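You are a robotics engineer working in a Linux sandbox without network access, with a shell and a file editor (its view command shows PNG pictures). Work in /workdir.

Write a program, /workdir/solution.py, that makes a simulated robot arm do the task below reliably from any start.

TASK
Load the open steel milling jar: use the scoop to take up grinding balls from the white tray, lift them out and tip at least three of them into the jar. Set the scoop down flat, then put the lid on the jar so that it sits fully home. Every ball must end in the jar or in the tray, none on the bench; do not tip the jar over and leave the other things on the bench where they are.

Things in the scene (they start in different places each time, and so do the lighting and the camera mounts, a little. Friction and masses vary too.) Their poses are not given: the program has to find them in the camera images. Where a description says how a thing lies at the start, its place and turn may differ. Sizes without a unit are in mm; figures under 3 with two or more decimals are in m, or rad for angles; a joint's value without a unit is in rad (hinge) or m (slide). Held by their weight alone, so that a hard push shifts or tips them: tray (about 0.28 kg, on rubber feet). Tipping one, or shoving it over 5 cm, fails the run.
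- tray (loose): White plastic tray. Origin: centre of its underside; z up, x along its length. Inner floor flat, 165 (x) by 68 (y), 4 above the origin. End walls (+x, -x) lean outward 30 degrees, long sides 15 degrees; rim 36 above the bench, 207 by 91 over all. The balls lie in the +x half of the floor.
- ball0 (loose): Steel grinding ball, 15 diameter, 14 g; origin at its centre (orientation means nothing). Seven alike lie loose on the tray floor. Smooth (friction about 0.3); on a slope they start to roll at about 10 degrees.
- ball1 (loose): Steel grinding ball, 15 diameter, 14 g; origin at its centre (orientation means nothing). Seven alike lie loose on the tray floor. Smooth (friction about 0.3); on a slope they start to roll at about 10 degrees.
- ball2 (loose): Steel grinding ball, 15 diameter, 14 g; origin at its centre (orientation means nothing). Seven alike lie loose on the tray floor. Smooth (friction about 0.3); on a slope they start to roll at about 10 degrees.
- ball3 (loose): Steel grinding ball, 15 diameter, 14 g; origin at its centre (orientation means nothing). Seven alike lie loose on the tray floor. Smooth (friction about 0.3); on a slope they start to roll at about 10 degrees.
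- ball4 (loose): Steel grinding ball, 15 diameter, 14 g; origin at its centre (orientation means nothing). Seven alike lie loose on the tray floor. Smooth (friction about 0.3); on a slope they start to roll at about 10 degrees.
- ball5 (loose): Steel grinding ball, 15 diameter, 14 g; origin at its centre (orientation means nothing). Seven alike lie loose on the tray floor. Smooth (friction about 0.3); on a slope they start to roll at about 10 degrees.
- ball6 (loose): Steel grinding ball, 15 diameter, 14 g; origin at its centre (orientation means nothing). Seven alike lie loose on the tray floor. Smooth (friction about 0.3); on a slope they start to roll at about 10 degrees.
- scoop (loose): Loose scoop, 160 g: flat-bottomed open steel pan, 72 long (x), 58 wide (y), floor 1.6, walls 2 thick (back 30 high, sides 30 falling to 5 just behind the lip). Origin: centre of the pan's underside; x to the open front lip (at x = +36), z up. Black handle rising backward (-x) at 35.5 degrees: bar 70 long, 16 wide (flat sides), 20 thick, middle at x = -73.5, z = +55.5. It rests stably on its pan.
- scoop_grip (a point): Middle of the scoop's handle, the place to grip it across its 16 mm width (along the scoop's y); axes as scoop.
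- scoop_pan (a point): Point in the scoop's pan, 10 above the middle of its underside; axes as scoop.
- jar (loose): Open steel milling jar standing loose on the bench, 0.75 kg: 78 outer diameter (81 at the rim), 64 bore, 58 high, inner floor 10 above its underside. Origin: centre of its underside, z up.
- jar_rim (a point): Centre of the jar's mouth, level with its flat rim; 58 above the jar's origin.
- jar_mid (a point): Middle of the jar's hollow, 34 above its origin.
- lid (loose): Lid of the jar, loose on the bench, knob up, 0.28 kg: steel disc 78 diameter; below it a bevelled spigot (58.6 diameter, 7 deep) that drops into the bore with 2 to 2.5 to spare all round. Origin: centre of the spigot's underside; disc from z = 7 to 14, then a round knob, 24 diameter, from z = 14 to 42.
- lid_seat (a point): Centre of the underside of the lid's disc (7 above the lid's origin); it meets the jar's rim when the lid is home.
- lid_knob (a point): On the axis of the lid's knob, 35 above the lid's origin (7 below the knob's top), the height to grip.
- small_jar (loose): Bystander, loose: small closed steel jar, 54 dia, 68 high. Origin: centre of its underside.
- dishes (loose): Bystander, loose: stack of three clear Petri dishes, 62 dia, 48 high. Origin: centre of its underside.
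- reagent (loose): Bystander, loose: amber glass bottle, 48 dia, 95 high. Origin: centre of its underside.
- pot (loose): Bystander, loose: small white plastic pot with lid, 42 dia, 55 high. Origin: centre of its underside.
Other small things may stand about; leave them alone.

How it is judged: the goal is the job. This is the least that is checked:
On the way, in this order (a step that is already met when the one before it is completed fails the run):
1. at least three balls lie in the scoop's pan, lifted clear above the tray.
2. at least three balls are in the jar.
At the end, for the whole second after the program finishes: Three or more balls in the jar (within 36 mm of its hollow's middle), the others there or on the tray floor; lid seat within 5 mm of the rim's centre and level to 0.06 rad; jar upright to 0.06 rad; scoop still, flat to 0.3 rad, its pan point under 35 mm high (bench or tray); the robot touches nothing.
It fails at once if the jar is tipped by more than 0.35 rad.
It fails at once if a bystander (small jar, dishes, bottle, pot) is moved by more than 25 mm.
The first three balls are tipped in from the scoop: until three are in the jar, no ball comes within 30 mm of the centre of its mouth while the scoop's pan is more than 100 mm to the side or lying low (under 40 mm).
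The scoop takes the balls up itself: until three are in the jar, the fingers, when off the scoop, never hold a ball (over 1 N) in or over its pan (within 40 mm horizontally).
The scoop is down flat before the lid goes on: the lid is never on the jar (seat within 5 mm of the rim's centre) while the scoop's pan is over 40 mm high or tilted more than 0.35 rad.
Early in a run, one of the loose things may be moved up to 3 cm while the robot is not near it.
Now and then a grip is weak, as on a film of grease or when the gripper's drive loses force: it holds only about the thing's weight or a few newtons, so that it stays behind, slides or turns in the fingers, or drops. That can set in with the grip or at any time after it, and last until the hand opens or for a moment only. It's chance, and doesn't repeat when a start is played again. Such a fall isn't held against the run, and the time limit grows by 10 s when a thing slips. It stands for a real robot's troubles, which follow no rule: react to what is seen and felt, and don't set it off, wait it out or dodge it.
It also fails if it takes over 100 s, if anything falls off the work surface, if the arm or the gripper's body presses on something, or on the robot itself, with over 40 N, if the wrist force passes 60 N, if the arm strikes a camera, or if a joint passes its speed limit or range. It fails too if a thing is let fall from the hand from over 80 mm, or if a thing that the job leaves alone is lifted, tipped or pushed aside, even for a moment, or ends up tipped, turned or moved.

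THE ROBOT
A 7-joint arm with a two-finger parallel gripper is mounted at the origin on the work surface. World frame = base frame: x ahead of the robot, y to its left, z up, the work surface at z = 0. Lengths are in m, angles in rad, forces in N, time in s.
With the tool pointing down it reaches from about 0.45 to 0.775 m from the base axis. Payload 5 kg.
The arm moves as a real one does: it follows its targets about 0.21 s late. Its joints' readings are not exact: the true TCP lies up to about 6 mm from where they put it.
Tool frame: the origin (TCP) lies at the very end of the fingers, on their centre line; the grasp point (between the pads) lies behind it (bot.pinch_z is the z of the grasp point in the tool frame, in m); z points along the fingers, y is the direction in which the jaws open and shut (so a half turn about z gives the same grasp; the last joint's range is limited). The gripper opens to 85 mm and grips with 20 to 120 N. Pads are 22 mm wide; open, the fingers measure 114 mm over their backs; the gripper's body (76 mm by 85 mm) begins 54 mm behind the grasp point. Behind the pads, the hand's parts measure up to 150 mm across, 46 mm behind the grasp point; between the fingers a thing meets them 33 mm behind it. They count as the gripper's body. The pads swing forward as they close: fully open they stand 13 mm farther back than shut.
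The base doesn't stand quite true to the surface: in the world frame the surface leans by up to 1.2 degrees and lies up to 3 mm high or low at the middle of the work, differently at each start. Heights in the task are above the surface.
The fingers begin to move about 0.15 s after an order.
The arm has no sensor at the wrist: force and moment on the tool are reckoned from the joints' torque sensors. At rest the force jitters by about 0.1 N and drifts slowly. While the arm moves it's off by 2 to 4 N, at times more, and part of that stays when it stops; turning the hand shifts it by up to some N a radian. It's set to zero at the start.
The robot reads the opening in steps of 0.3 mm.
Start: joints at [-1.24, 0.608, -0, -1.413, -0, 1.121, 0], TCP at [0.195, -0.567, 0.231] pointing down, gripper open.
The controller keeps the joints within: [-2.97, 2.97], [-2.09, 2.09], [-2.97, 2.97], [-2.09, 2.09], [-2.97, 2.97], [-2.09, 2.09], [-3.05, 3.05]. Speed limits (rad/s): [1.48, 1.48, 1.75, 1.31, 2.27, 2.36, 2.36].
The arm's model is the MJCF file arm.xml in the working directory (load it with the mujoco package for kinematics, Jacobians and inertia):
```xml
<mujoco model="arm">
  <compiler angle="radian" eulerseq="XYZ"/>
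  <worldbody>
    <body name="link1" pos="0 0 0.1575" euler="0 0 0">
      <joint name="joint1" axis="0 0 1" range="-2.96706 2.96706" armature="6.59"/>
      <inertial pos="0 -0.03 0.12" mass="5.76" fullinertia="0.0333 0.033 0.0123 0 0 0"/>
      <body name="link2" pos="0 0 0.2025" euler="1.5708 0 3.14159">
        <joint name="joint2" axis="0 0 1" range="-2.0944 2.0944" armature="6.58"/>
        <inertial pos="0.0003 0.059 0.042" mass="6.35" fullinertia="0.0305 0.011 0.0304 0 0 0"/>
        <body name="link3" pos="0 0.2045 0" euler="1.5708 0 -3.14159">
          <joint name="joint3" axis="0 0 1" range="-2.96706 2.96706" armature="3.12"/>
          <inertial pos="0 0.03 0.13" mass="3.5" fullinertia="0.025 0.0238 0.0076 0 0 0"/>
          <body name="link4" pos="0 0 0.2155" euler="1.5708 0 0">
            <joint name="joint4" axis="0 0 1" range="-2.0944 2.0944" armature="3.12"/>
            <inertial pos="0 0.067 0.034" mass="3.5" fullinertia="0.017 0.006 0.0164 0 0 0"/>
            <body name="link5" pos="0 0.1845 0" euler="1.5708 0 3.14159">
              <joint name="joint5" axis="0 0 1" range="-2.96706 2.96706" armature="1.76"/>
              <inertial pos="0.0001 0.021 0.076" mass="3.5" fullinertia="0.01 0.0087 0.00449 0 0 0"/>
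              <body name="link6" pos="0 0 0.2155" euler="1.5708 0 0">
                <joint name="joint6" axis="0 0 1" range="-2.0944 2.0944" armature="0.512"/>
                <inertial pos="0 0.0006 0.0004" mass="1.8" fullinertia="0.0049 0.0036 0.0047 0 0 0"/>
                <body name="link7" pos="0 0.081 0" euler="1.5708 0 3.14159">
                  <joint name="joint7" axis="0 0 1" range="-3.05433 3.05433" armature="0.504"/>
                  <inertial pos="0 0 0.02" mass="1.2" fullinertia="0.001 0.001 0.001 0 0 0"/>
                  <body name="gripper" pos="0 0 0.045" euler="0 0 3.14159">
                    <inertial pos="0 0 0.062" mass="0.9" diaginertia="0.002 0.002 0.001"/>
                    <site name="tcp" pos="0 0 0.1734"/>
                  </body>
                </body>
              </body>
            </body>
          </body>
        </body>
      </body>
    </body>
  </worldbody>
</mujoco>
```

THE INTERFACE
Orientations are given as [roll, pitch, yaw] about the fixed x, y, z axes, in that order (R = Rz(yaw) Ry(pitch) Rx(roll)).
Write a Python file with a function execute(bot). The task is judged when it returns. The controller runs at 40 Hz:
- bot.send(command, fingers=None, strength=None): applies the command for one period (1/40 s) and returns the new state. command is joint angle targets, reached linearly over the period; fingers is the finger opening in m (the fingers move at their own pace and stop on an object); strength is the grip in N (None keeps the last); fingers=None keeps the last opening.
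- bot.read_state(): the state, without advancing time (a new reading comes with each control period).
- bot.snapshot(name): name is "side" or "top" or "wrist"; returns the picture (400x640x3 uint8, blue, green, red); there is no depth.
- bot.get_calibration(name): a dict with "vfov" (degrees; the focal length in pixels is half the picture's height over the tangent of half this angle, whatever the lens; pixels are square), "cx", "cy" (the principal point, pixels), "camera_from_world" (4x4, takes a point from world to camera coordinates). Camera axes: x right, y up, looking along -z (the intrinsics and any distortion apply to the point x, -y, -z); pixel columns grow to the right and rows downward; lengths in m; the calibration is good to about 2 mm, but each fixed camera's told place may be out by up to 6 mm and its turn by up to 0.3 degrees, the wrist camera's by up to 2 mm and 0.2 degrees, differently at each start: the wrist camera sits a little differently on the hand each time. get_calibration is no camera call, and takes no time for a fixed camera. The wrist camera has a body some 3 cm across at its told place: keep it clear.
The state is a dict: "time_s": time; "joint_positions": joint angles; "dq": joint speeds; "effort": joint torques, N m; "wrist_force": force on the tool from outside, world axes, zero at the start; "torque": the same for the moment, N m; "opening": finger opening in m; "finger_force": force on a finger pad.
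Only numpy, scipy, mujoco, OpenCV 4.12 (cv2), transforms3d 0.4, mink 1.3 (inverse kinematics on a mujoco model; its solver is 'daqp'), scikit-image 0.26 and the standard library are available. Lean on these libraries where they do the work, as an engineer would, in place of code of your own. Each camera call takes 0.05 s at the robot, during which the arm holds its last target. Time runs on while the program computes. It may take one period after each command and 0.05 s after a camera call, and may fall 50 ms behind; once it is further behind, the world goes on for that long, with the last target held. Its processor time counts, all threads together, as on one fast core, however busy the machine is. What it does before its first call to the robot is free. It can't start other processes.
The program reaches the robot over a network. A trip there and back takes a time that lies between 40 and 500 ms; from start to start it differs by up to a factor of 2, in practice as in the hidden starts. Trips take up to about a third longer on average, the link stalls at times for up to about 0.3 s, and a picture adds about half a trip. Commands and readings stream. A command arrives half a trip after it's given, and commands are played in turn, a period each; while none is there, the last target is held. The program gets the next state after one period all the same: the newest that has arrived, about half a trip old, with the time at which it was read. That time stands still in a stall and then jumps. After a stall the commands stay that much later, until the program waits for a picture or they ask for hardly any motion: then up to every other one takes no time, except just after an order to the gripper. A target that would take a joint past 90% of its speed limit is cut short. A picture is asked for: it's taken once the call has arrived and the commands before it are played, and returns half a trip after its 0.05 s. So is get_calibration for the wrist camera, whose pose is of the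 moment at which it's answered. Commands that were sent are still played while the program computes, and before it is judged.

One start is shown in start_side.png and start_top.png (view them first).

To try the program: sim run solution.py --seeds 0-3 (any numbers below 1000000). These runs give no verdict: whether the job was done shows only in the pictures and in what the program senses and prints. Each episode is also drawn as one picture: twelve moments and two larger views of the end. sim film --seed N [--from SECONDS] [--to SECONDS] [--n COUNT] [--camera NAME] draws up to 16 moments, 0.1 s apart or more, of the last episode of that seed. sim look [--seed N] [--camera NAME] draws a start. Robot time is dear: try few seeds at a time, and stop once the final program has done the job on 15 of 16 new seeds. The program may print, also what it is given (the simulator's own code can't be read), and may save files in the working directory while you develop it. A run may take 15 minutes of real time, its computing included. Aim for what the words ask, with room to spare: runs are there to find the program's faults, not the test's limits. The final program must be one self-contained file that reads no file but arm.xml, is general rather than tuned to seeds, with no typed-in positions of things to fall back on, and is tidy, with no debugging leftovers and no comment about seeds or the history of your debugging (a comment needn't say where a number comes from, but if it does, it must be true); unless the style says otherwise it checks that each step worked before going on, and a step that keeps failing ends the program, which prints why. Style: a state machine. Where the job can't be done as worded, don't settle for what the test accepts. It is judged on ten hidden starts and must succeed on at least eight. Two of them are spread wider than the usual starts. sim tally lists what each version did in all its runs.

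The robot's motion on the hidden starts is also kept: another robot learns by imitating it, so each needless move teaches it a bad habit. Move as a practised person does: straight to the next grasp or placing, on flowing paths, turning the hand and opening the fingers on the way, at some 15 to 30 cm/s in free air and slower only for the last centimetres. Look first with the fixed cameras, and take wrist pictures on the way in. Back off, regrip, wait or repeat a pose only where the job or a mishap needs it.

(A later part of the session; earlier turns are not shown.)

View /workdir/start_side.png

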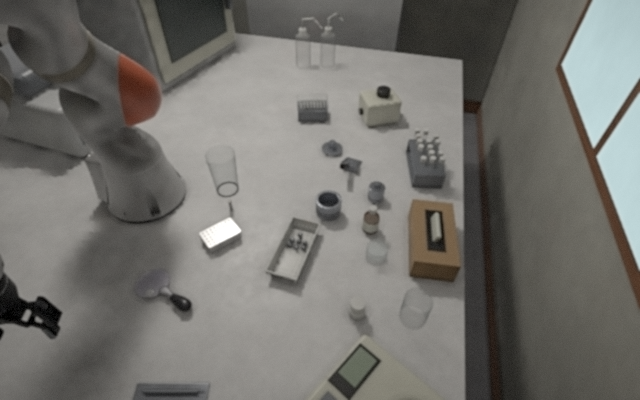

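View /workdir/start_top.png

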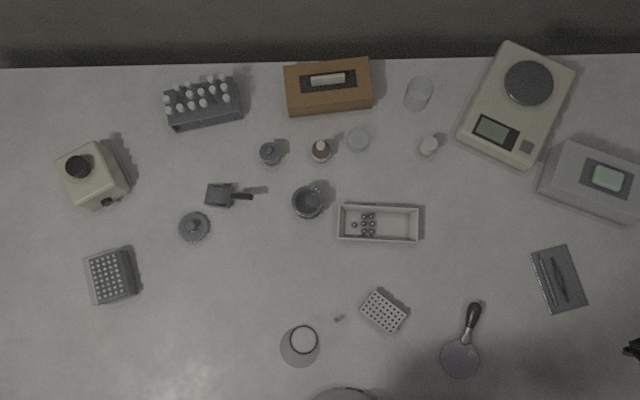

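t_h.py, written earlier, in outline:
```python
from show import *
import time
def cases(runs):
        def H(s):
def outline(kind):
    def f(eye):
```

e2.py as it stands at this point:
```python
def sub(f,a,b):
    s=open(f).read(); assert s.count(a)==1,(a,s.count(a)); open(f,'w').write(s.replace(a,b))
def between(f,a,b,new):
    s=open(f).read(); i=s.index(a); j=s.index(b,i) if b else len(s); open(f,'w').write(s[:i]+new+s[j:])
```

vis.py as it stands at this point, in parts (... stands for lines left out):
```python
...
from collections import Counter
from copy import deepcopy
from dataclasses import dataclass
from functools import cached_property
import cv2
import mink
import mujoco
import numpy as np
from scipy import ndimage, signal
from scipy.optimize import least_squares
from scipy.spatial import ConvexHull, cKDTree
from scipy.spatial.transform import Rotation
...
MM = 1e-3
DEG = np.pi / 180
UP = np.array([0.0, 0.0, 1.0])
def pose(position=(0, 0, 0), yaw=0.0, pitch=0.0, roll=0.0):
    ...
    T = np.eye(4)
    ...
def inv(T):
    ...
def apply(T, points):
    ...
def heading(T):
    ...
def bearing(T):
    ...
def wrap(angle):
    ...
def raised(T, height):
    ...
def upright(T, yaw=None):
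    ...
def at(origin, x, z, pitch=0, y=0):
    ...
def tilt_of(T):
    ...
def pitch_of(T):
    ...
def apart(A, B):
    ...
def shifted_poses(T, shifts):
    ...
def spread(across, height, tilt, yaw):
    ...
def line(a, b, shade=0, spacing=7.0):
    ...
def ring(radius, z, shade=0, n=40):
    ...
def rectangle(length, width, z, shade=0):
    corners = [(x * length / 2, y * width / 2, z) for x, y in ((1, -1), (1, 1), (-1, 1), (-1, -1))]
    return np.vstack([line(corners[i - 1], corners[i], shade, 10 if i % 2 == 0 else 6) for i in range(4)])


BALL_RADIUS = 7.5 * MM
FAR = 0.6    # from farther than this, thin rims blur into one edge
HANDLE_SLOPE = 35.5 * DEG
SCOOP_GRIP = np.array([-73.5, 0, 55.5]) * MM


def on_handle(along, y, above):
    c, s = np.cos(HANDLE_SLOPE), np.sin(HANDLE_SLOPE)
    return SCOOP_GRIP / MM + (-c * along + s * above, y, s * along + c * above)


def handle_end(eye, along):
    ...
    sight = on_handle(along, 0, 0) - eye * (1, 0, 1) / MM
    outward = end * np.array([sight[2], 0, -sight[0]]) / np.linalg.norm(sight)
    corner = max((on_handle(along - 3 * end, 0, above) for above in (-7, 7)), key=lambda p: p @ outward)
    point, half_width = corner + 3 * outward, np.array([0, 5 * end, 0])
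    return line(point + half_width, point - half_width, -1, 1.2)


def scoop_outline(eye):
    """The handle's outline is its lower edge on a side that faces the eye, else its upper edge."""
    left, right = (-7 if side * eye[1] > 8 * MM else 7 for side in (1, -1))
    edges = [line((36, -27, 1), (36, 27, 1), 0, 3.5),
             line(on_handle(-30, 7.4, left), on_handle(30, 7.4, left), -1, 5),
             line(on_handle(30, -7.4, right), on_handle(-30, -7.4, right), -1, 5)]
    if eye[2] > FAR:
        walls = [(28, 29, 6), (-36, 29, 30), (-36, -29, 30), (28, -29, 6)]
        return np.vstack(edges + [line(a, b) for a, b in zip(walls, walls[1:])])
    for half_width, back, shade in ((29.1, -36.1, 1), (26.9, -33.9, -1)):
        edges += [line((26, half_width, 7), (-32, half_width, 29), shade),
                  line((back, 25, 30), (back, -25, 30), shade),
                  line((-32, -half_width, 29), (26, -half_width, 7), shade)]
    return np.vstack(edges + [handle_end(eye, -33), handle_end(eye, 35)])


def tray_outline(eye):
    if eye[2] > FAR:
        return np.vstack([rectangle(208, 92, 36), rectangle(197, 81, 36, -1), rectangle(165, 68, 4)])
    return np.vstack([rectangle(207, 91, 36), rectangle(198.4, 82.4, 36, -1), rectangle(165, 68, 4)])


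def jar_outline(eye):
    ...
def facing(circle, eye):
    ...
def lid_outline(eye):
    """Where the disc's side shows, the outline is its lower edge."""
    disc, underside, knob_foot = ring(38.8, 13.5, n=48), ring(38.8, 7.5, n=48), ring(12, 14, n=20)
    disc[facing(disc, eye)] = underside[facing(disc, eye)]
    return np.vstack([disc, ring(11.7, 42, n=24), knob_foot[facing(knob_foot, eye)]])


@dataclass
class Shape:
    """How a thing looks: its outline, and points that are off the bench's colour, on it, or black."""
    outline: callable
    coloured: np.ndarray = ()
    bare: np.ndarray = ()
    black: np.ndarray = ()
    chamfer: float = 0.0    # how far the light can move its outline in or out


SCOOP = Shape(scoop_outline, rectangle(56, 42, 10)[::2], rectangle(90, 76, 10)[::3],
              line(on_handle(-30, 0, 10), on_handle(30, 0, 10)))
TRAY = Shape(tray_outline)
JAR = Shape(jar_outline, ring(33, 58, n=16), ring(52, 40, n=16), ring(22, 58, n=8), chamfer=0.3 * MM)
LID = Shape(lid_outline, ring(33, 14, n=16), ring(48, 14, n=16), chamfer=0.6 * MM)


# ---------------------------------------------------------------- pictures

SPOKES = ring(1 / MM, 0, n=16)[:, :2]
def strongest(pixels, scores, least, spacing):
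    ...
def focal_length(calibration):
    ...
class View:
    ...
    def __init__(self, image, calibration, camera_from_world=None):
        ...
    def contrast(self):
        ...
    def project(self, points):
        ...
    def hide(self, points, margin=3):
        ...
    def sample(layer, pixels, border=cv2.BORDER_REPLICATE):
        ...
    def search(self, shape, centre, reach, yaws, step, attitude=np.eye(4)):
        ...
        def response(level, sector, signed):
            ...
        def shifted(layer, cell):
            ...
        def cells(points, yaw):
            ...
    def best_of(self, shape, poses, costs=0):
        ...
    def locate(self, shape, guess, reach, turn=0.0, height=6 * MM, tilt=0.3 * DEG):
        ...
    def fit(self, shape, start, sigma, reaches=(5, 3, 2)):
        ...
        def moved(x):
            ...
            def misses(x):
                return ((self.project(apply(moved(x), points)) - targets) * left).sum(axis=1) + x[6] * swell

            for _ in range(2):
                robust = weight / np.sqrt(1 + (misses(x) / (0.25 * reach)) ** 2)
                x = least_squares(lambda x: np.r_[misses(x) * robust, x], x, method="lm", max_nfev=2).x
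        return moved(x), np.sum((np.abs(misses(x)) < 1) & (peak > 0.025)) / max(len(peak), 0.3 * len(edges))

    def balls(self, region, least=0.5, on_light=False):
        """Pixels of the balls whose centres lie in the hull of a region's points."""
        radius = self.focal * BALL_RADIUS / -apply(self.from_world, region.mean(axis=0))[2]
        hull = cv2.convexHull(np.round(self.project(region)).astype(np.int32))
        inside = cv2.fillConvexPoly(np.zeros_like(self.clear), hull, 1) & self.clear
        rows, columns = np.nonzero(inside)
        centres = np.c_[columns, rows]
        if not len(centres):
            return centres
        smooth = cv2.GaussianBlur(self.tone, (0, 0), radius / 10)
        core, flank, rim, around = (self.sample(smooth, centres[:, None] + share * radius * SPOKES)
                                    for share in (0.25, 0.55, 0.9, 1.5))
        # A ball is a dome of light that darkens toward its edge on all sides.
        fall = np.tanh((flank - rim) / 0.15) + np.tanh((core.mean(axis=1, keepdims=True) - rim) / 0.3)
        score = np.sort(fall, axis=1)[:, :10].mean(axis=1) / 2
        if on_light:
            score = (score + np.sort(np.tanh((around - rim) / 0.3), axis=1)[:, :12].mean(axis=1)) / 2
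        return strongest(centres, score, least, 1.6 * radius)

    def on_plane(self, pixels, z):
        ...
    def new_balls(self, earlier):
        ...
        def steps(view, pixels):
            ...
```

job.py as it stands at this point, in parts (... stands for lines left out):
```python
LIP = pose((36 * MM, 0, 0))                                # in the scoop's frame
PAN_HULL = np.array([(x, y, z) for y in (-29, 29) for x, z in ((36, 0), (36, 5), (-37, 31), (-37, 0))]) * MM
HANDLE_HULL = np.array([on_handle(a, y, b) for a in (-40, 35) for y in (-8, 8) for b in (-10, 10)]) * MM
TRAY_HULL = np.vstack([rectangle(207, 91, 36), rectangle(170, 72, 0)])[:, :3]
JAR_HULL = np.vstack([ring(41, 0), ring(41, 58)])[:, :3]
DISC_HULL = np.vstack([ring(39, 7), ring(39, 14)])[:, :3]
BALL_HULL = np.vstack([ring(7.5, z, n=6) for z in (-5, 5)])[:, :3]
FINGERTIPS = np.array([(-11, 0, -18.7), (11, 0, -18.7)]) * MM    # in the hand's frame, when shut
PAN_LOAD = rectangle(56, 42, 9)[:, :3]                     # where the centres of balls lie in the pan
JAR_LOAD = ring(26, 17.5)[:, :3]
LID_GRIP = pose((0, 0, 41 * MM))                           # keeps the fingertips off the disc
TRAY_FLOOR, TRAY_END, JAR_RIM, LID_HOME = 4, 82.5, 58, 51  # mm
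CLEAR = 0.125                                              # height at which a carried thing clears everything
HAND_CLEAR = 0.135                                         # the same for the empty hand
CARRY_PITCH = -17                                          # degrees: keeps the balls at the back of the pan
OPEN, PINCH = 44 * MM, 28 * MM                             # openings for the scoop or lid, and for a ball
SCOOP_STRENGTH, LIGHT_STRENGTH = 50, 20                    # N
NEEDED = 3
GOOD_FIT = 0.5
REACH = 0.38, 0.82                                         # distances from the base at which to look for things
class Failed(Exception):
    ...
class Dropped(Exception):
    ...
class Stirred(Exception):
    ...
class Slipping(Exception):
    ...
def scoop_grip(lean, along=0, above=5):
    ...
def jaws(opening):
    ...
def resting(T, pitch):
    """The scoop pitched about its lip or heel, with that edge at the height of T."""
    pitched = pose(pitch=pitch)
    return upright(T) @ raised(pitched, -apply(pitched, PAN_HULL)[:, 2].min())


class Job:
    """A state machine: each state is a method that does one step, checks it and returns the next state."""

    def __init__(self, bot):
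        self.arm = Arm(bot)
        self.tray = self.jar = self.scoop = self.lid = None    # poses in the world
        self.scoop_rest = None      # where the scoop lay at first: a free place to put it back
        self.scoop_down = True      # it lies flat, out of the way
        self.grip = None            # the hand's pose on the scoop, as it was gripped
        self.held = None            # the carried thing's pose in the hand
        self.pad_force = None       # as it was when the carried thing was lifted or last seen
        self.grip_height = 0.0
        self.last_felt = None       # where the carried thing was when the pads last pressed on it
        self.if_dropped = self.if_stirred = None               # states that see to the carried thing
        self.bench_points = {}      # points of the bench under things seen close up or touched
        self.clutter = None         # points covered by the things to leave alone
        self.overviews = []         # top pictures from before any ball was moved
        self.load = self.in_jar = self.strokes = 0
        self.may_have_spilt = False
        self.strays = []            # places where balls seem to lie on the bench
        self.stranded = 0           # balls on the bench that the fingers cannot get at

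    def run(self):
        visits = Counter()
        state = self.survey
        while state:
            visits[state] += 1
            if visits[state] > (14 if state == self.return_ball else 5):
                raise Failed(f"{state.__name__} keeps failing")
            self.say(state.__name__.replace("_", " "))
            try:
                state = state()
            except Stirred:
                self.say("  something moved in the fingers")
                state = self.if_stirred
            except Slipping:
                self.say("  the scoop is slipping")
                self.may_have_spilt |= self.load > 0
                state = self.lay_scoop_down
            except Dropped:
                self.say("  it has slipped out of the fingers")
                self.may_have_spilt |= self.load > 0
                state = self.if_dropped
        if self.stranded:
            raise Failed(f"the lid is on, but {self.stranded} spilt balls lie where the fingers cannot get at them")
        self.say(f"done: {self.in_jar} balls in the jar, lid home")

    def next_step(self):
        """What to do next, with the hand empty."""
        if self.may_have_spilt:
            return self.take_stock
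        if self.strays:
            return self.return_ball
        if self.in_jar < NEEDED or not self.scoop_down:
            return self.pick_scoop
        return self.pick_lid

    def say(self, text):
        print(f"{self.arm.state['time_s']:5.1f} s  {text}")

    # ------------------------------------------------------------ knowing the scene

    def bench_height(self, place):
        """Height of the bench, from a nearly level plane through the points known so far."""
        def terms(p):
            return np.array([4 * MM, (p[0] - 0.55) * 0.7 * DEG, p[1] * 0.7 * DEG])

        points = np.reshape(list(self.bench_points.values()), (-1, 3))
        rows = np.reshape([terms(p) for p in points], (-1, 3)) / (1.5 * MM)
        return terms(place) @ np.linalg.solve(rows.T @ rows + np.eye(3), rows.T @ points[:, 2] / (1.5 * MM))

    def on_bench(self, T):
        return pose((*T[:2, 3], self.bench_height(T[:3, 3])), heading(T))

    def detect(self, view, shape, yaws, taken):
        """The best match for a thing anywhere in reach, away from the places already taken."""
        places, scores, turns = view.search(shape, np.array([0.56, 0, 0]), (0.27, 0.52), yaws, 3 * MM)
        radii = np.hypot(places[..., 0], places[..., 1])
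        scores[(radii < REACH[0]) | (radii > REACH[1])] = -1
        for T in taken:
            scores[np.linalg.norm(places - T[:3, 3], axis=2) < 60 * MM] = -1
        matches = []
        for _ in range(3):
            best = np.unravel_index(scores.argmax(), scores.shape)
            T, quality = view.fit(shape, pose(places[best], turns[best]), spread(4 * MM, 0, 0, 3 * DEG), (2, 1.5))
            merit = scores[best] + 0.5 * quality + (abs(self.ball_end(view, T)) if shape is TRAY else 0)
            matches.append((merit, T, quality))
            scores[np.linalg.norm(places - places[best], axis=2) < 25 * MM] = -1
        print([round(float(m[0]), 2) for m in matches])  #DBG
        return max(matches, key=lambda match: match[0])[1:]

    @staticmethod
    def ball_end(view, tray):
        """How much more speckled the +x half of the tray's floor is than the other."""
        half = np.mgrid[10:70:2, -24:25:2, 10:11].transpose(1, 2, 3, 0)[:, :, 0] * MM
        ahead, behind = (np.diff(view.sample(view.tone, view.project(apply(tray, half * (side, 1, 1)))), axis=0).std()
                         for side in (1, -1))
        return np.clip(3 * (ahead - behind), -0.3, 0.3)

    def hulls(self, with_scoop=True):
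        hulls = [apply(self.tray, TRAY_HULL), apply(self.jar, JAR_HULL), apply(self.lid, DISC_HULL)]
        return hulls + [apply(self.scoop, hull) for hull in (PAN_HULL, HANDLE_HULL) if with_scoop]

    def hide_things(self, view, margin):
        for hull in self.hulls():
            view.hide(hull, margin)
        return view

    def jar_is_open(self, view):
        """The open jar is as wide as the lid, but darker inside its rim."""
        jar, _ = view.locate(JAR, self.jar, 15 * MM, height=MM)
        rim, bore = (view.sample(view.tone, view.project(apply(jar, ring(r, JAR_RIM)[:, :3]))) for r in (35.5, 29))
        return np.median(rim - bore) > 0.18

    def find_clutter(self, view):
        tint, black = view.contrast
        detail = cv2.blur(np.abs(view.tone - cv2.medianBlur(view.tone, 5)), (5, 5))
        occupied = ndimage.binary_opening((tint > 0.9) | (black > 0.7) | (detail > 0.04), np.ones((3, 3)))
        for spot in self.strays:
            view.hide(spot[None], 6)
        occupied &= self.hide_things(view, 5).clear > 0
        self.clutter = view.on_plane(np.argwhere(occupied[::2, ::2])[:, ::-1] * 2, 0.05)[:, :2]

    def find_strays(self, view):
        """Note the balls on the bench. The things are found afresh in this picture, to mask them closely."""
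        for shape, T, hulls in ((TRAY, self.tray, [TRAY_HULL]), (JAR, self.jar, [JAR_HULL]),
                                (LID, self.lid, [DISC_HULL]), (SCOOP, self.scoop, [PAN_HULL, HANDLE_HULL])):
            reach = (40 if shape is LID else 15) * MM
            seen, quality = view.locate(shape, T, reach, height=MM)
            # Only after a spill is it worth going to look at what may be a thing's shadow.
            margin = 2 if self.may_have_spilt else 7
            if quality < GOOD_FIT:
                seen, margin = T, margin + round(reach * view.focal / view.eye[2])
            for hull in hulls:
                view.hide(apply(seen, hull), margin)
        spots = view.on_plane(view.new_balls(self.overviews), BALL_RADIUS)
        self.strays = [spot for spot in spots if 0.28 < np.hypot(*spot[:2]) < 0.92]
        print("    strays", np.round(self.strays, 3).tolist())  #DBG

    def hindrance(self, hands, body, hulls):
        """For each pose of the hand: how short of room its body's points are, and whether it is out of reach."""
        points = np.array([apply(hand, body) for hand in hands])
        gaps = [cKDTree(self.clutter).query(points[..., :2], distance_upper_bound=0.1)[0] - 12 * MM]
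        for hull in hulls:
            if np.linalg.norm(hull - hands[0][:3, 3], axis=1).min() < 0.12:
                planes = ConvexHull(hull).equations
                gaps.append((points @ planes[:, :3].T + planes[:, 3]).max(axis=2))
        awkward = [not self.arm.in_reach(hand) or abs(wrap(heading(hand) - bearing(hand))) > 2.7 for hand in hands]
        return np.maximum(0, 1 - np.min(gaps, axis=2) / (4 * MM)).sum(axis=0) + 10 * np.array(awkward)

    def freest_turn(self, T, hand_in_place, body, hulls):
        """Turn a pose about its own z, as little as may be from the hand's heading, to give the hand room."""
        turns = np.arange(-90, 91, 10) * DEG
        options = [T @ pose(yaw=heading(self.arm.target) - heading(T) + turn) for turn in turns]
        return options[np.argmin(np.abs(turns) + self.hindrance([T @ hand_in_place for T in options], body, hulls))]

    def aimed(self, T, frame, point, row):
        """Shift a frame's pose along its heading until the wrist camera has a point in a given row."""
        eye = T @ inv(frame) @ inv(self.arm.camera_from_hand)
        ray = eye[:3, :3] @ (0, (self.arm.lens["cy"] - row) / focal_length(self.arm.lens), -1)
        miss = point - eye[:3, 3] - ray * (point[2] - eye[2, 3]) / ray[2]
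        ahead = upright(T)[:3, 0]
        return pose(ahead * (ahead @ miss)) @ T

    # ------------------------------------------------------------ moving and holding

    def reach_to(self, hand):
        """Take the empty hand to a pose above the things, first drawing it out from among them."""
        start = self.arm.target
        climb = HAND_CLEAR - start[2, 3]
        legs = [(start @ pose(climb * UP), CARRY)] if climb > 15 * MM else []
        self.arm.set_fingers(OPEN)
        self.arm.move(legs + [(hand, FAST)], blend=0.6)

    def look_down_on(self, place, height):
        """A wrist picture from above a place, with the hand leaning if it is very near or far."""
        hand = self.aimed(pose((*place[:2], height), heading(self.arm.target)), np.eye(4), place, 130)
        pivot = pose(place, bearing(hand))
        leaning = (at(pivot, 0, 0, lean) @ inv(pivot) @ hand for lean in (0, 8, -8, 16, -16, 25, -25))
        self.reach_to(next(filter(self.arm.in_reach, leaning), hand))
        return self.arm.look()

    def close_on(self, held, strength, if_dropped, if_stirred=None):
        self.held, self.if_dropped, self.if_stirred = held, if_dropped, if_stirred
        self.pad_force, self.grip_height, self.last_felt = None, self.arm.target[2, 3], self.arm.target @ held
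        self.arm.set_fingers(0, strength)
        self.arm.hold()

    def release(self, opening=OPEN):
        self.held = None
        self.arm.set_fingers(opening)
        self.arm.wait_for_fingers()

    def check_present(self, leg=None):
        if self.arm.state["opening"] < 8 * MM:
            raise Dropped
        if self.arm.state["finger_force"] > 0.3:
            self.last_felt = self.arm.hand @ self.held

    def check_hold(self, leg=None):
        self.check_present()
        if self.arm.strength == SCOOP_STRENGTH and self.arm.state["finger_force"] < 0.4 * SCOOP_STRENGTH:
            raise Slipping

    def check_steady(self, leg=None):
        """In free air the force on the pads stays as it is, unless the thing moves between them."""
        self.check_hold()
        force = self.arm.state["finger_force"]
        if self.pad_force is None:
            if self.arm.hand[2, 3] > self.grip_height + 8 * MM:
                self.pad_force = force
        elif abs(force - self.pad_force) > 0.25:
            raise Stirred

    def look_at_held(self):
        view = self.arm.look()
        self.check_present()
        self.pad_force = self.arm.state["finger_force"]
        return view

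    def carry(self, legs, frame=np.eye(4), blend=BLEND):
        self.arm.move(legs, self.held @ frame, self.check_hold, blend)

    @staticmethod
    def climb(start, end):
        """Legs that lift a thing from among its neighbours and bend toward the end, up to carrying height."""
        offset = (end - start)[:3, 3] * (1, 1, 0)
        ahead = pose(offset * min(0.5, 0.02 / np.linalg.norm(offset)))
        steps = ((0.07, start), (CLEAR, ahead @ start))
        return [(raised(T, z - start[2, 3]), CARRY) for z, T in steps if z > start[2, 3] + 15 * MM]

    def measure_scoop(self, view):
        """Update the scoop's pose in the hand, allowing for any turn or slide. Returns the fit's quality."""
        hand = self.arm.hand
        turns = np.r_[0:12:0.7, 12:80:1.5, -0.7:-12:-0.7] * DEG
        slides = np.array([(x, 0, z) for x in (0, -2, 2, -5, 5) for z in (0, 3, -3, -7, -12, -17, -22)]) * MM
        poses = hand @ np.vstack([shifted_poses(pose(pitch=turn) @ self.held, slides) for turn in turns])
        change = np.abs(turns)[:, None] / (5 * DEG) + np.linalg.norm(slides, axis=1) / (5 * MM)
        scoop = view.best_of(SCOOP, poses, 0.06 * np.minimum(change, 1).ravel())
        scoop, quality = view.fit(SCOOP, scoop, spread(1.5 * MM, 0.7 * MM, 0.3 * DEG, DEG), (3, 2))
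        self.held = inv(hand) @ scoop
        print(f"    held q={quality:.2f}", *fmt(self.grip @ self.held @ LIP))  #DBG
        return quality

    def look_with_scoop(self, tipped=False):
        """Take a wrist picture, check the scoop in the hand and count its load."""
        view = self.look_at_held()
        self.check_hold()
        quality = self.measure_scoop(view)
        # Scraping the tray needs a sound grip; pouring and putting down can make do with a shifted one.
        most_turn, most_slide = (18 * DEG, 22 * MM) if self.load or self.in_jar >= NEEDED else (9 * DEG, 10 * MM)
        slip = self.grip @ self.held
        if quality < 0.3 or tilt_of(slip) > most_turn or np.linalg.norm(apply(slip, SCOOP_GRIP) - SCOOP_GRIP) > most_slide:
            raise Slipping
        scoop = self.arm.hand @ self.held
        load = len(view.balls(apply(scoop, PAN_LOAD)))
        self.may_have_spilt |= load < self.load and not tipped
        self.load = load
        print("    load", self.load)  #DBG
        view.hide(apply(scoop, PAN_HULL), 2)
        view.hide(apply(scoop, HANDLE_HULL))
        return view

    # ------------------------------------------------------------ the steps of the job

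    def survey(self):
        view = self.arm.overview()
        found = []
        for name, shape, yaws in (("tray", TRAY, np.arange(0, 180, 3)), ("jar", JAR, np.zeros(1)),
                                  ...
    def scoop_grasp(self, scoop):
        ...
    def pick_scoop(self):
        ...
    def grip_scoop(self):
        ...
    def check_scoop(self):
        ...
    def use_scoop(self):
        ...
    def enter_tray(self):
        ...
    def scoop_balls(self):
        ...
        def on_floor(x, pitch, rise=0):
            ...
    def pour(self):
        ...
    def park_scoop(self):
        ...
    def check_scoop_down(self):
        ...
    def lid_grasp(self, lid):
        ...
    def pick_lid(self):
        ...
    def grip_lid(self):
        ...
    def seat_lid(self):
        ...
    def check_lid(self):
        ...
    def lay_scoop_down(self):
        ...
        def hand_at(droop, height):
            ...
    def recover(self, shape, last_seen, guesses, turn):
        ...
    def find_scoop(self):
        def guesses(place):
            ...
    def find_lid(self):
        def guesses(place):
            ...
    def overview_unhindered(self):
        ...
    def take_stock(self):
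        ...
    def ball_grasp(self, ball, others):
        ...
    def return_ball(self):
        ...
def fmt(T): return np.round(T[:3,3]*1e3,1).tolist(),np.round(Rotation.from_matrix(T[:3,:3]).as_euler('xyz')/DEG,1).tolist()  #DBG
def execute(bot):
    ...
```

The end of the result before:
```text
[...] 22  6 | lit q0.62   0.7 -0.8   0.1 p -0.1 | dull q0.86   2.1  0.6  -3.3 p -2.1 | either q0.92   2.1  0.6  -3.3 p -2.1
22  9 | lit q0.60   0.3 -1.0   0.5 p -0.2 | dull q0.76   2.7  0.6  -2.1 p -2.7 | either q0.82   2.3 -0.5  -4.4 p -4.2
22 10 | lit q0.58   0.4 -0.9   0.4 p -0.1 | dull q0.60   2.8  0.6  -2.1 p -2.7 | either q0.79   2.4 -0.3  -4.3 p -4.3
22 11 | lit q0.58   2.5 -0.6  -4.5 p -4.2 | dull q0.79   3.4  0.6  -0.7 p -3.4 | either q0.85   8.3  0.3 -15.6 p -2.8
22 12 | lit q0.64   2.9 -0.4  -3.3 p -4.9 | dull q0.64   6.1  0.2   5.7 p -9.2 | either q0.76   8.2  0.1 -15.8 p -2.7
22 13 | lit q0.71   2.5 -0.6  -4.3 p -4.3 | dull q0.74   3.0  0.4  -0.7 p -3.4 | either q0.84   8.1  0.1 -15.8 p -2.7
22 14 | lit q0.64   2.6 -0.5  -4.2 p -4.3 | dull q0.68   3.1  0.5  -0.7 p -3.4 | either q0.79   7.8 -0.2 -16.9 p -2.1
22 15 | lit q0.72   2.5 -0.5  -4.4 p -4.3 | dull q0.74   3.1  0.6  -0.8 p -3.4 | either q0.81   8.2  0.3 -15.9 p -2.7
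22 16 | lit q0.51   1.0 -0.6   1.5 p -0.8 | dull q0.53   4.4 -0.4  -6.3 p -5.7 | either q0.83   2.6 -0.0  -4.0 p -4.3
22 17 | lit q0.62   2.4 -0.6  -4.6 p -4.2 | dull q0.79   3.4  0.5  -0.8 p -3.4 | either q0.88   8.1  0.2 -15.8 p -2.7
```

```bash
cd /workdir && cat > t_h2.py <<'EOF'
from t_h import *
E=V['either']
def search(view,hand,held,shape):
    moves=[(t,x,z) for t in np.r_[0:12:0.7,12:80:1.5] for x in (0,-2,2,-5,5) for z in range(0,-25,-3)]
    moves+=[(t,x,z) for t in np.r_[-0.7:-14:-0.7] for x in (0,-2,2,-5,5) for z in (0,3)]
    m=np.array(moves,float);P=np.tile(np.eye(4),(len(m),1,1));P[:,:3,:3]=Rotation.from_euler('y',m[:,0],degrees=True).as_matrix();P[:,[0,2],3]=m[:,1:]*MM
    s=view.best_of(shape,hand@P@held,0.002*np.linalg.norm(m[:,1:],axis=1))
    return view.fit(shape, s, spread(1.5 * MM, 0.7 * MM, 0.3 * DEG, DEG), (3, 2))
for n,i,v,hand,grip in cases(range(3,23)):
    if n==18 and i>5: continue
    def f(T,q):
        sl=grip@inv(hand)@T;lip=(sl@LIP)[:3,3]*1e3;return f"q{q:.2f} {lip[0]-36:5.1f} {lip[1]:4.1f} {lip[2]:5.1f} p{pitch_of(sl)/DEG:5.1f}"
    T,q=v.fit(E,hand@inv(grip),spread(1.5*MM,.4*MM,.3*DEG,DEG),(3,2))
    s=f(T,q)
    if q<.8:
        t=time.process_time();s+=' | '+f(*search(v,hand,inv(grip),E))+f' {time.process_time()-t:.2f}s | '+f(*search(v,hand,inv(grip),SCOOP))
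    print(f"{n:2d} {i:2d}",s)
EOF
python t_h2.py
```

```text
 3  3 q0.96   0.2  0.0   0.0 p -0.1
 3  4 q0.92   0.5 -0.1  -0.0 p -0.1
 3  5 q0.69  -0.2 -0.4  -0.4 p  0.2 | q0.85   1.4  0.1  -8.8 p  1.9 0.43s | q0.95  -0.6 -0.6  -1.9 p  0.8
 3  6 q0.86   0.3 -0.3  -0.1 p -0.0
 3  7 q0.83   0.3 -0.4  -0.1 p -0.0
 3  8 q0.96  -0.4 -0.6  -0.3 p  0.2
 4  3 q0.94   0.0  0.1  -0.1 p  0.1
 4  4 q0.83   0.0  0.0  -0.1 p  0.0
 4  5 q0.92  -0.0 -0.2  -0.2 p  0.1
 4  6 q0.85   0.1 -0.3  -0.1 p -0.0
 4  7 q0.81  -0.7  0.2  -0.6 p  0.3
 5  3 q0.93   0.1 -0.9   0.4 p -0.3
 5  4 q0.99   0.2 -1.0   0.3 p -0.1
 5  5 q0.93   0.1 -0.7  -0.0 p  0.0
 5  6 q0.92   0.2 -0.1   0.0 p -0.2
 5  7 q0.83  -0.6 -1.1  -0.3 p  0.1
 6  3 q0.97  -0.4 -1.2  -0.1 p  0.1
 6  4 q0.89  -0.4 -0.8  -0.1 p  0.1
 6  5 q0.97  -0.4 -0.3  -0.3 p  0.2
 6  6 q0.87  -0.3 -0.3  -0.2 p  0.1
 6  7 q0.80  -0.4  0.2  -0.2 p -0.1
 7  3 q0.86  -0.1 -1.0  -0.1 p -0.0
 7  4 q0.48   0.5  0.4  -0.1 p  0.0 | q0.73  -8.2 -0.0 -13.0 p  7.0 0.43s | q0.76  -8.9 -0.4 -14.4 p  7.7
 7  5 q0.38   0.2  0.2  -0.1 p  0.0 | q0.76  -8.2 -0.1 -12.9 p  7.0 0.31s | q0.66  -8.4 -0.2 -13.3 p  7.0
 7  6 q0.34   1.0  0.9  -0.0 p  0.0 | q0.96  -8.4 -0.4 -18.8 p  6.7 0.40s | q0.67  -8.5  0.2 -18.6 p  6.7
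 7  9 q0.96  -0.4 -1.7  -0.1 p -0.0
 7 10 q0.64  -0.3  0.5   0.1 p -0.0 | q0.76   1.4  0.6   6.8 p -2.1 0.40s | q0.74  -0.3 -0.9   0.2 p -0.1
 7 11 q0.81  -0.2 -1.0   0.1 p -0.1
 7 12 q0.79  -0.2 -1.2   0.1 p -0.1 | q0.60   2.3  0.0  -7.9 p  1.3 0.28s | q0.71  -0.1 -0.1   0.1 p -0.0
 7 13 q0.97  -1.0 -0.6  -0.3 p  0.1
 8  3 q0.96   0.1  0.9  -0.0 p -0.2
 8  4 q0.83   0.1  0.8  -0.1 p -0.0
 8  5 q0.94  -0.1  0.5  -0.2 p  0.1
 8  6 q0.81  -0.0 -0.1  -0.1 p  0.0
 8  7 q0.86  -0.6  0.5  -0.5 p  0.2
 9  3 q0.93  -0.5 -0.1  -0.2 p -0.0
 9  4 q0.97  -0.0 -0.5  -0.2 p -0.0
 9  5 q0.85  -0.3 -0.3  -0.4 p  0.2
 9  6 q0.73  -0.0 -0.4  -0.2 p -0.0 | q0.79   1.8 -0.4  -6.4 p -0.0 0.37s | q0.88  -0.3 -0.9   0.0 p -0.0
 9  7 q0.90  -0.9 -1.0  -0.3 p  0.3
10  3 q0.92   0.5 -0.1  -0.1 p -0.0
10  4 q0.85   0.5  0.2   0.1 p  0.0
10  5 q0.65   0.8 -0.4   0.1 p -0.1 | q0.67   3.0 -0.3  -6.2 p  0.5 0.40s | q0.62   0.2 -0.5  -9.3 p -0.0
10  6 q0.61   0.4 -0.4   0.0 p -0.1 | q0.79   0.9 -0.1  -2.6 p -0.3 0.43s | q0.65   0.3 -0.5  -9.2 p -0.0
10  7 q0.83   0.2  1.0  -0.2 p  0.0
11  3 q0.91  -0.3 -0.8  -0.0 p -0.0
11  4 q0.93  -0.3 -0.8  -0.1 p  0.0
11  5 q0.82   0.2  0.4   0.2 p -0.1
11  6 q0.96   0.1 -0.1   0.2 p -0.0
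11  7 q0.91  -0.4  0.2  -0.2 p  0.0
12  3 q0.99  -0.0 -0.5  -0.1 p -0.1
12  4 q0.93  -0.3 -0.5  -0.5 p  0.2
12 14 q0.77  -0.2 -0.2  -0.5 p  0.2 | q0.90   1.3  0.1  -9.0 p  1.9 0.45s | q0.96  -0.6 -0.4  -1.4 p  0.7
12 15 q0.70  -0.1 -0.5  -0.4 p  0.1 | q0.88   1.3  0.2  -9.0 p  1.9 0.42s | q0.92  -0.6 -0.4  -1.4 p  0.7
12 16 q0.81  -0.2 -0.3  -0.3 p  0.1
12 17 q0.73  -0.3 -0.3  -0.3 p  0.1 | q0.70  -0.0 -0.1  -6.3 p -0.2 0.44s | q0.86  -0.8 -0.8  -1.4 p  0.6
12 18 q0.99  -0.8 -1.0  -0.4 p  0.3
13  3 q0.91  -0.2 -0.6   0.0 p -0.0
13  4 q0.66   0.5  1.0   0.1 p -0.1 | q0.79  -7.0  0.3 -21.1 p 10.5 0.43s | q0.68  -6.2 -0.0 -23.8 p 10.6
13  6 q0.63  -0.2  0.1  -0.2 p  0.0 | q0.86  -0.6  0.1  -6.0 p  0.1 0.42s | q0.88  -0.6  0.2  -5.9 p  0.1
13  8 q0.99  -0.0  0.2  -0.3 p  0.1
13  9 q0.97   0.0 -0.2  -0.0 p  0.1
13 10 q0.91  -0.9  0.1  -0.6 p  0.2
14  3 q0.97  -0.1 -0.7  -0.1 p -0.1
14  4 q0.86  -0.4 -0.4  -0.5 p  0.2
14 17 q0.79  -0.4 -0.1  -0.5 p  0.2 | q0.78   1.3  0.0  -9.0 p  1.9 0.43s | q0.95  -0.7 -0.5  -1.2 p  0.6
14 18 q0.73   0.0 -0.7  -0.1 p -0.0 | q0.83   1.2  0.1  -9.0 p  1.9 0.39s | q0.87  -0.7 -0.5  -1.3 p  0.7
14 19 q0.73  -0.4 -0.3  -0.5 p  0.2 | q0.79   1.2 -0.1  -8.9 p  1.9 0.43s | q0.93  -0.8 -0.7  -1.4 p  0.6
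14 20 q0.67  -0.3 -0.2  -0.3 p  0.1 | q0.80   3.7 -0.1 -12.8 p  2.9 0.41s | q0.86  -0.8 -0.7  -1.3 p  0.6
14 21 q0.96  -0.8 -1.0  -0.4 p  0.3
15  6 q0.34  -0.6 -0.1  -0.1 p  0.0 | q0.96  -3.7  1.1 -36.3 p  9.0 0.40s | q0.64  -5.1  0.3 -29.7 p 10.5
15  7 q0.30  -0.3 -0.3  -0.0 p  0.0 | q0.77  -3.4  0.7 -32.8 p  8.6 0.42s | q0.64  -3.5 -1.0 -32.8 p  8.5
15  8 q0.18   0.8 -0.1  -0.0 p -0.0 | q0.85  -2.9  0.3 -37.6 p  7.7 0.41s | q0.72  -4.1 -0.9 -33.8 p  9.1
15 11 q0.86   0.0  0.5  -0.0 p -0.0
15 12 q0.94  -0.3  0.5  -0.2 p  0.1
15 13 q0.80  -0.2 -0.0  -0.2 p  0.0
15 14 q0.91  -0.8  0.5  -0.5 p  0.2
16  3 q0.79  -0.5  0.4  -0.0 p  0.1 | q0.80  -0.8  0.3  -0.8 p  0.6 0.43s | q0.54  -0.8 -0.4  -0.9 p  0.6
16  4 q0.99  -0.7 -0.3  -0.3 p  0.2
16  5 q0.79  -0.6 -0.1  -0.2 p  0.2 | q0.85   0.2  0.6  -6.4 p  2.0 0.31s | q0.76  -1.1 -0.6  -1.3 p  0.7
16  6 q0.71  -0.3  0.4  -0.2 p -0.0 | q0.81  -2.0 -0.5  -3.8 p  2.0 0.32s | q0.61  -2.0 -0.7  -3.6 p  2.0
17  3 q0.81  -0.5 -0.4  -0.2 p  0.1
17  4 q0.83  -0.2 -0.4   0.1 p  0.0
17  5 q0.83  -0.2 -0.1   0.0 p  0.1
17  6 q0.91  -0.2 -0.1   0.0 p  0.1
17  7 q0.97   0.2 -0.1   0.0 p -0.0
18  3 q0.39  -0.2  0.2  -0.1 p  0.0 | q0.96  -6.4 -0.7 -17.8 p  3.8 0.33s | q0.72  -6.8 -0.7 -18.0 p  4.2
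18  4 q0.34   0.1 -0.4  -0.1 p  0.0 | q0.96  -6.4 -0.6 -17.8 p  3.7 0.33s | q0.58  -6.5 -0.3 -20.2 p  3.9
18  5 q0.44  -0.5  0.5   0.0 p -0.0 | q0.81  -7.5  0.2 -14.9 p  5.8 0.38s | q0.82  -8.3 -1.0 -13.0 p  6.9
19  3 q0.86  -0.5 -0.4   0.1 p -0.0
19  4 q0.58   0.8 -0.3  -0.1 p  0.0 | q0.87   4.6  0.1  13.4 p -5.5 0.29s | q0.53   4.4  0.4  13.7 p -5.5
19  5 q0.58   0.9  0.4   0.1 p  0.0 | q0.82   5.1 -0.1  11.1 p -5.5 0.40s | q0.59   4.3  0.2  12.5 p -4.9
19  6 q0.69   0.8  1.1   0.1 p  0.0 | q0.97   4.5  0.0   9.7 p -4.9 0.44s | q0.51   8.4  0.8  23.7 p-11.9
20  3 q0.79  -0.2 -0.5   0.1 p  0.0 | q0.79  -0.2 -0.5   0.2 p  0.0 0.29s | q0.71  -0.2 -0.5   0.0 p -0.0
20  4 q0.79  -0.3 -0.7  -0.0 p  0.0 | q0.76   2.1  0.0  -7.8 p  1.3 0.32s | q0.71  -0.2 -0.4  -0.2 p  0.1
20  5 q0.93  -0.2 -0.9   0.1 p -0.1
20  6 q0.93  -1.0 -0.4  -0.4 p  0.1
21  3 q0.91  -0.1 -0.1  -0.1 p  0.0
21  5 q0.73   0.5  0.2   0.1 p -0.1 | q0.86   1.6 -0.3   6.3 p -2.2 0.26s | q0.86  -0.0 -0.1   0.6 p -0.1
21  6 q0.83   0.6  0.0   0.3 p -0.1
21  7 q0.93   0.3  0.2   0.1 p -0.1
21  8 q0.99  -0.4 -0.3   0.1 p -0.1
22  3 q0.51   0.7  0.2   0.1 p -0.1 | q0.77   5.4 -0.2 -10.3 p  1.5 0.43s | q0.52   1.2 -0.5   2.1 p -1.3
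22  4 q0.58   0.8  0.2   0.0 p -0.1 | q0.69   6.6  0.1 -16.7 p -0.1 0.32s | q0.55   0.1 -0.8  -9.1 p -0.0
22  5 q0.62   0.7  0.2   0.0 p -0.0 | q0.63   6.7  0.2 -16.6 p -0.1 0.43s | q0.62   1.3 -0.7   2.1 p -1.3
22  6 q0.58   0.6  0.5   0.0 p -0.0 | q0.70  -1.4 -0.4  -7.1 p  2.2 0.27s | q0.00 -149.9  0.0 -59.6 p 79.5
22  9 q0.66   0.5  0.1   0.2 p -0.2 | q0.70  -0.8 -0.4  -5.6 p  1.4 0.23s | q0.47  -1.7 -0.7  -7.0 p  2.1
22 10 q0.80   0.5  0.9   0.1 p -0.2
22 11 q0.61   0.5  0.6  -0.1 p -0.0 | q0.72   6.7  0.0 -16.4 p -0.2 0.23s | q0.49  -0.2 -0.4  -4.5 p  0.7
22 12 q0.61   0.6  0.3  -0.1 p -0.1 | q0.68   6.7  0.1 -16.3 p -0.2 0.24s | q0.56  -0.1 -0.6  -8.9 p -0.1
22 13 q0.65   0.7  0.4   0.1 p -0.1 | q0.80   6.7  0.1 -16.3 p -0.2 0.27s | q0.44  -0.8 -0.5  -5.7 p  1.4
22 14 q0.62   0.7  0.4   0.1 p -0.1 | q0.75   6.8  0.1 -16.3 p -0.2 0.25s | q0.61   1.0  1.0   1.6 p -0.8
22 15 q0.52   0.6  0.7   0.0 p -0.1 | q0.77   6.6  0.2 -16.4 p -0.2 0.26s | q0.56  -0.6 -0.5 -10.3 p  0.7
22 16 q0.51   0.6 -0.2   0.1 p -0.1 | q0.59   5.1 -0.5 -10.7 p  1.9 0.26s | q0.51   1.0 -0.6   1.5 p -0.8
22 17 q0.61   0.6  0.3  -0.0 p -0.1 | q0.62  -0.8  0.0 -15.6 p -0.0 0.29s | q0.48  -0.8 -0.4  -5.8 p  1.4
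```

```bash
cd /workdir && cat > t_h3.py <<'EOF'
from t_h import *
E=V['either']
parts=[lambda e:line((36,-25,1),(36,25,1),0,3.5),lambda e:line((-36.3,25,30),(-36.3,-25,30),0,3.5),lambda e:handle_end(e,-33)]
X=Shape(lambda e:np.vstack([p(e) for p in parts]))
slip={(7,4),(7,5),(7,6),(13,4),(15,6),(15,7),(15,8),(18,3),(18,4),(18,5),(19,4),(19,5),(19,6)}
a=[];b=[]
for n,i,v,hand,grip in cases(range(3,23)):
    if n==18 and i>5: continue
    T,q=v.fit(E,hand@inv(grip),spread(1.5*MM,.4*MM,.3*DEG,DEG),(3,2))
    _,qx=v.fit(X,T,spread(1.*MM,.4*MM,.5*DEG,.5*DEG),(3,2))
    (b if (n,i) in slip else a).append((round(qx,2),n,i))
print([(float(x),n,i) for x,n,i in sorted(a)[:25]]);print([(float(x),n,i) for x,n,i in sorted(b)])
EOF
python t_h3.py
```

```text
[(0.53, 6, 7), (0.58, 21, 5), (0.61, 6, 6), (0.61, 12, 16), (0.61, 19, 3), (0.64, 11, 7), (0.64, 13, 6), (0.67, 10, 7), (0.69, 7, 3), (0.69, 7, 11), (0.69, 16, 6), (0.69, 20, 4), (0.69, 22, 6), (0.72, 17, 3), (0.75, 7, 12), (0.75, 17, 4), (0.75, 20, 6), (0.75, 21, 7), (0.78, 3, 3), (0.78, 5, 7), (0.78, 11, 3), (0.78, 20, 3), (0.78, 20, 5), (0.78, 21, 6), (0.78, 22, 11)]
[(0.28, 19, 4), (0.39, 7, 5), (0.42, 7, 4), (0.42, 15, 8), (0.42, 18, 3), (0.47, 18, 4), (0.53, 7, 6), (0.53, 19, 5), (0.61, 18, 5), (0.67, 15, 6), (0.67, 19, 6), (0.69, 13, 4), (0.69, 15, 7)]
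```

```bash
cd /workdir && cat > t_h3.py <<'EOF'
from t_h import *
E=V['either']
parts=[lambda e:line((36,-25,1),(36,25,1),0,2),lambda e:np.vstack([line((-36.3,27,30),(-36.3,8,30),0,2),line((-36.3,-8,30),(-36.3,-27,30),0,2)]),lambda e:handle_end(e,-33)]
slip={(7,4),(7,5),(7,6),(13,4),(15,6),(15,7),(15,8),(18,3),(18,4),(18,5),(19,4),(19,5),(19,6)}
a=[];b=[]
for n,i,v,hand,grip in cases(range(3,23)):
    if n==18 and i>5: continue
    T,q=v.fit(E,hand@inv(grip),spread(1.5*MM,.4*MM,.3*DEG,DEG),(3,2))
    r=[]
    for p in parts:
        px=v.project(apply(T,p(apply(inv(T),v.eye))[:,:3]))
        prof=v.sample(v.tone,px[:,None]+np.c_[np.zeros(13),np.arange(-3,3.1,.5)])
        rise=np.median(prof[:,4:]-prof[:,:-4],axis=0)
        r.append(round(float(np.abs(rise).max()),2))
    (b if (n,i) in slip else a).append((r,n,i))
for k in range(3): print(sorted(a,key=lambda x:x[0][k])[:10])
print(b)
EOF
python t_h3.py
```

```text
[([0.03, 0.33, 0.32], 16, 6), ([0.03, 0.47, 0.35], 22, 17), ([0.05, 0.43, 0.38], 22, 11), ([0.06, 0.65, 0.5], 4, 3), ([0.06, 0.42, 0.78], 13, 6), ([0.06, 0.59, 0.42], 21, 5), ([0.07, 0.55, 0.38], 4, 4), ([0.07, 0.44, 0.38], 22, 12), ([0.07, 0.42, 0.33], 22, 15), ([0.08, 0.29, 0.52], 17, 5)]
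[([0.47, 0.19, 0.51], 15, 14), ([0.11, 0.24, 0.37], 22, 6), ([0.34, 0.25, 0.52], 7, 11), ([0.24, 0.26, 0.52], 7, 12), ([0.14, 0.27, 0.32], 22, 10), ([0.09, 0.29, 0.65], 7, 10), ([0.08, 0.29, 0.52], 17, 5), ([0.15, 0.29, 0.57], 17, 6), ([0.13, 0.29, 0.29], 22, 16), ([0.67, 0.3, 0.6], 4, 7)]
[([0.14, 0.32, 0.28], 16, 4), ([0.62, 0.92, 0.29], 3, 7), ([0.12, 0.49, 0.29], 6, 6), ([0.19, 0.38, 0.29], 16, 5), ([0.1, 0.8, 0.29], 21, 3), ([0.13, 0.29, 0.29], 22, 16), ([0.64, 0.89, 0.3], 3, 6), ([0.58, 0.42, 0.3], 14, 21), ([0.13, 0.33, 0.3], 16, 3), ([0.12, 0.46, 0.3], 22, 9)]
[([0.02, 0.13, 0.07], 7, 4), ([0.02, 0.22, 0.04], 7, 5), ([0.01, 0.21, 0.15], 7, 6), ([0.06, 0.08, 0.04], 13, 4), ([0.19, 0.17, 0.05], 15, 6), ([0.13, 0.19, 0.02], 15, 7), ([0.02, 0.19, 0.07], 15, 8), ([0.05, 0.22, 0.11], 18, 3), ([0.07, 0.16, 0.12], 18, 4), ([0.03, 0.42, 0.18], 18, 5), ([0.01, 0.53, 0.3], 19, 4), ([0.0, 0.34, 0.22], 19, 5), ([0.02, 0.3, 0.32], 19, 6)]
```

```bash
cd /workdir && python - <<'EOF'
from e2 import *
between('vis.py','def scoop_outline(eye):','def tray_outline','''def lip_and_handle(eye):
    """The handle's outline is its lower edge on a side that faces the eye, else its upper edge."""
    left, right = (-7 if side * eye[1] > 8 * MM else 7 for side in (1, -1))
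    return [LIP_EDGE, line(on_handle(-30, 7.4, left), on_handle(30, 7.4, left), -1, 5),
            line(on_handle(30, -7.4, right), on_handle(-30, -7.4, right), -1, 5)]


def pan_walls(half_width, back, shade, spacing=7.0):
    return [line((26, half_width, 7), (-32, half_width, 29), shade, spacing),
            line((back, 25, 30), (back, -25, 30), shade, spacing),
            line((-32, -half_width, 29), (26, -half_width, 7), shade, spacing)]


def scoop_outline(eye):
    if eye[2] > FAR:
        walls = [(28, 29, 6), (-36, 29, 30), (-36, -29, 30), (28, -29, 6)]
        return np.vstack(lip_and_handle(eye) + [line(a, b) for a, b in zip(walls, walls[1:])])
    return np.vstack(lip_and_handle(eye) + pan_walls(29.1, -36.1, 1) + pan_walls(26.9, -33.9, -1)
                     + [handle_end(eye, -33), handle_end(eye, 35)])


def held_scoop_outline(eye):
    """From as near as the fingers only the pan's silhouette can be relied on, whatever the light."""
    return np.vstack(lip_and_handle(eye) + pan_walls(29, -36.3, 0, 4) + [handle_end(eye, -33), handle_end(eye, 35)])


''')
sub('vis.py','''SCOOP_GRIP = np.array([-73.5, 0, 55.5]) * MM
''','''SCOOP_GRIP = np.array([-73.5, 0, 55.5]) * MM
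LIP_EDGE = line((36, -27, 1), (36, 27, 1), 0, 3.5)
''')
sub('vis.py','TRAY = Shape(','HELD_SCOOP = Shape(held_scoop_outline)\nTRAY = Shape(')
sub('vis.py','''    def balls(self''','''    def step_across(self, points):
        """The largest step in tone, within two pixels, that runs all along a level line of the picture."""
        tone = self.sample(self.tone, self.project(points)[:, None] + np.outer(np.arange(-3, 3.1, 0.5), (0, 1)))
        return np.abs(np.median(tone[:, 4:] - tone[:, :-4], axis=0)).max()

    def balls(self''')
between('job.py','    def measure_scoop','    # ------------------------------------------------------------ the steps','''    def measure_scoop(self, view, tipped=False):
        """Update the scoop's pose in the hand and count its load. Returns the fit's quality.

        Its distance from the camera shows poorly, so a slip is looked for only if the lip or the
        end of the handle has left its place, and only among those that weight or a push can cause."""
        hand, sigma = self.arm.hand, spread(1.5 * MM, 0.4 * MM, 0.3 * DEG, DEG)
        scoop, quality = view.fit(HELD_SCOOP, hand @ self.held, sigma, (3, 2))
        slid = view.step_across(apply(scoop, handle_end(apply(inv(scoop), view.eye), -33)[:, :3])) < 0.22
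        if slid or view.step_across(apply(scoop, LIP_EDGE[:, :3])) < 0.025:
            poses, costs = [], []
            for turn in np.r_[-14:12:0.7, 12:80:1.5] if slid else np.r_[-14:14:0.7]:
                across, down = ((0, -2, 2, -5, 5), range(0, 25 if turn > -0.5 else 1, 3)) if slid else ([0], [0])
                slides = np.array([(x, 0, -z) for x in across for z in down])
                poses.append(shifted_poses(pose(pitch=turn * DEG) @ self.held, slides * MM))
                costs.append(0.01 * np.minimum(abs(turn) + np.linalg.norm(slides, axis=1), 5))
            scoop = view.best_of(HELD_SCOOP, hand @ np.vstack(poses), np.concatenate(costs))
            scoop, quality = view.fit(HELD_SCOOP, scoop, sigma, (3, 2))
        self.held = inv(hand) @ scoop
        load = len(view.balls(apply(scoop, PAN_LOAD)))
        self.may_have_spilt |= load < self.load and not tipped
        self.load = load
        print(f"    held q={quality:.2f} slid={slid} load={load}", *fmt(self.grip @ self.held @ LIP))  #DBG
        return quality

    def look_with_scoop(self, tipped=False):
        """Take a wrist picture and check the scoop in the hand, which is then masked out."""
        view = self.look_at_held()
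        self.check_hold()
        quality = self.measure_scoop(view, tipped)
        # Scraping the tray needs a sound grip; pouring and putting down can make do with a shifted one.
        most_turn, most_slide = (9 * DEG, 10 * MM) if self.use_scoop() == self.enter_tray and not tipped else (25 * DEG, 26 * MM)
        slip = self.grip @ self.held
        if quality < 0.35 or tilt_of(slip) > most_turn or np.linalg.norm(apply(slip, SCOOP_GRIP) - SCOOP_GRIP) > most_slide:
            raise Slipping
        view.hide(apply(self.arm.hand @ self.held, PAN_HULL), 2)
        view.hide(apply(self.arm.hand @ self.held, HANDLE_HULL))
        return view

''')
EOF
cat vis.py arm.py job.py > build.py; cat > t_h4.py <<'EOF'
from t_h import *
import types
for n,i,v,hand,grip in cases(range(3,23)):
    if n==18 and i>5: continue
    J=Job.__new__(Job);J.arm=types.SimpleNamespace(hand=hand);J.held=inv(grip);J.grip=grip;J.load=0;J.may_have_spilt=False
    print(n,i,end='');t=time.process_time();J.measure_scoop(v)
EOF
python t_h4.py | tr -d '[],' | awk '{ if ($5=="slid=True" || $9>1.5 || $9<-1.5 || $4<"q=0.55") print; else n++ } END {print n, "unmoved"}'
```

```text
7 4    held q=0.73 slid=True load=0 27.8 -0.1 -13.0 0.1 7.0 0.2
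7 5    held q=0.76 slid=True load=0 27.8 -0.1 -13.0 0.0 7.0 0.1
7 6    held q=0.96 slid=True load=0 27.5 -0.4 -19.0 0.0 6.7 0.1
13 4    held q=0.64 slid=True load=4 46.0 0.2 -23.3 0.0 0.8 0.3
15 6    held q=0.95 slid=True load=0 32.3 1.1 -36.4 0.2 9.0 0.4
15 7    held q=0.95 slid=True load=0 32.3 1.1 -36.4 0.2 9.0 0.4
15 8    held q=0.87 slid=True load=0 33.1 0.4 -37.5 0.1 7.7 0.4
18 3    held q=0.93 slid=True load=0 29.6 -0.8 -20.3 -0.0 3.9 -0.1
18 4    held q=0.93 slid=True load=0 29.6 -0.8 -20.3 -0.0 3.9 -0.1
18 5    held q=0.79 slid=True load=0 28.4 0.3 -14.4 -0.0 5.9 -0.1
19 4    held q=0.67 slid=False load=5 42.0 0.0 12.6 -0.0 -6.3 0.1
19 5    held q=0.82 slid=False load=5 41.1 -0.1 11.1 -0.0 -5.5 -0.0
19 6    held q=0.97 slid=False load=0 40.6 -0.0 9.7 0.0 -4.9 0.0
22 3    held q=0.51 slid=False load=0 36.7 0.2 0.1 -0.0 -0.1 0.2
22 15    held q=0.52 slid=False load=0 36.6 0.7 0.0 0.0 -0.1 0.4
22 16    held q=0.51 slid=False load=1 36.6 -0.2 0.1 0.0 -0.1 -0.2
99 unmoved
```

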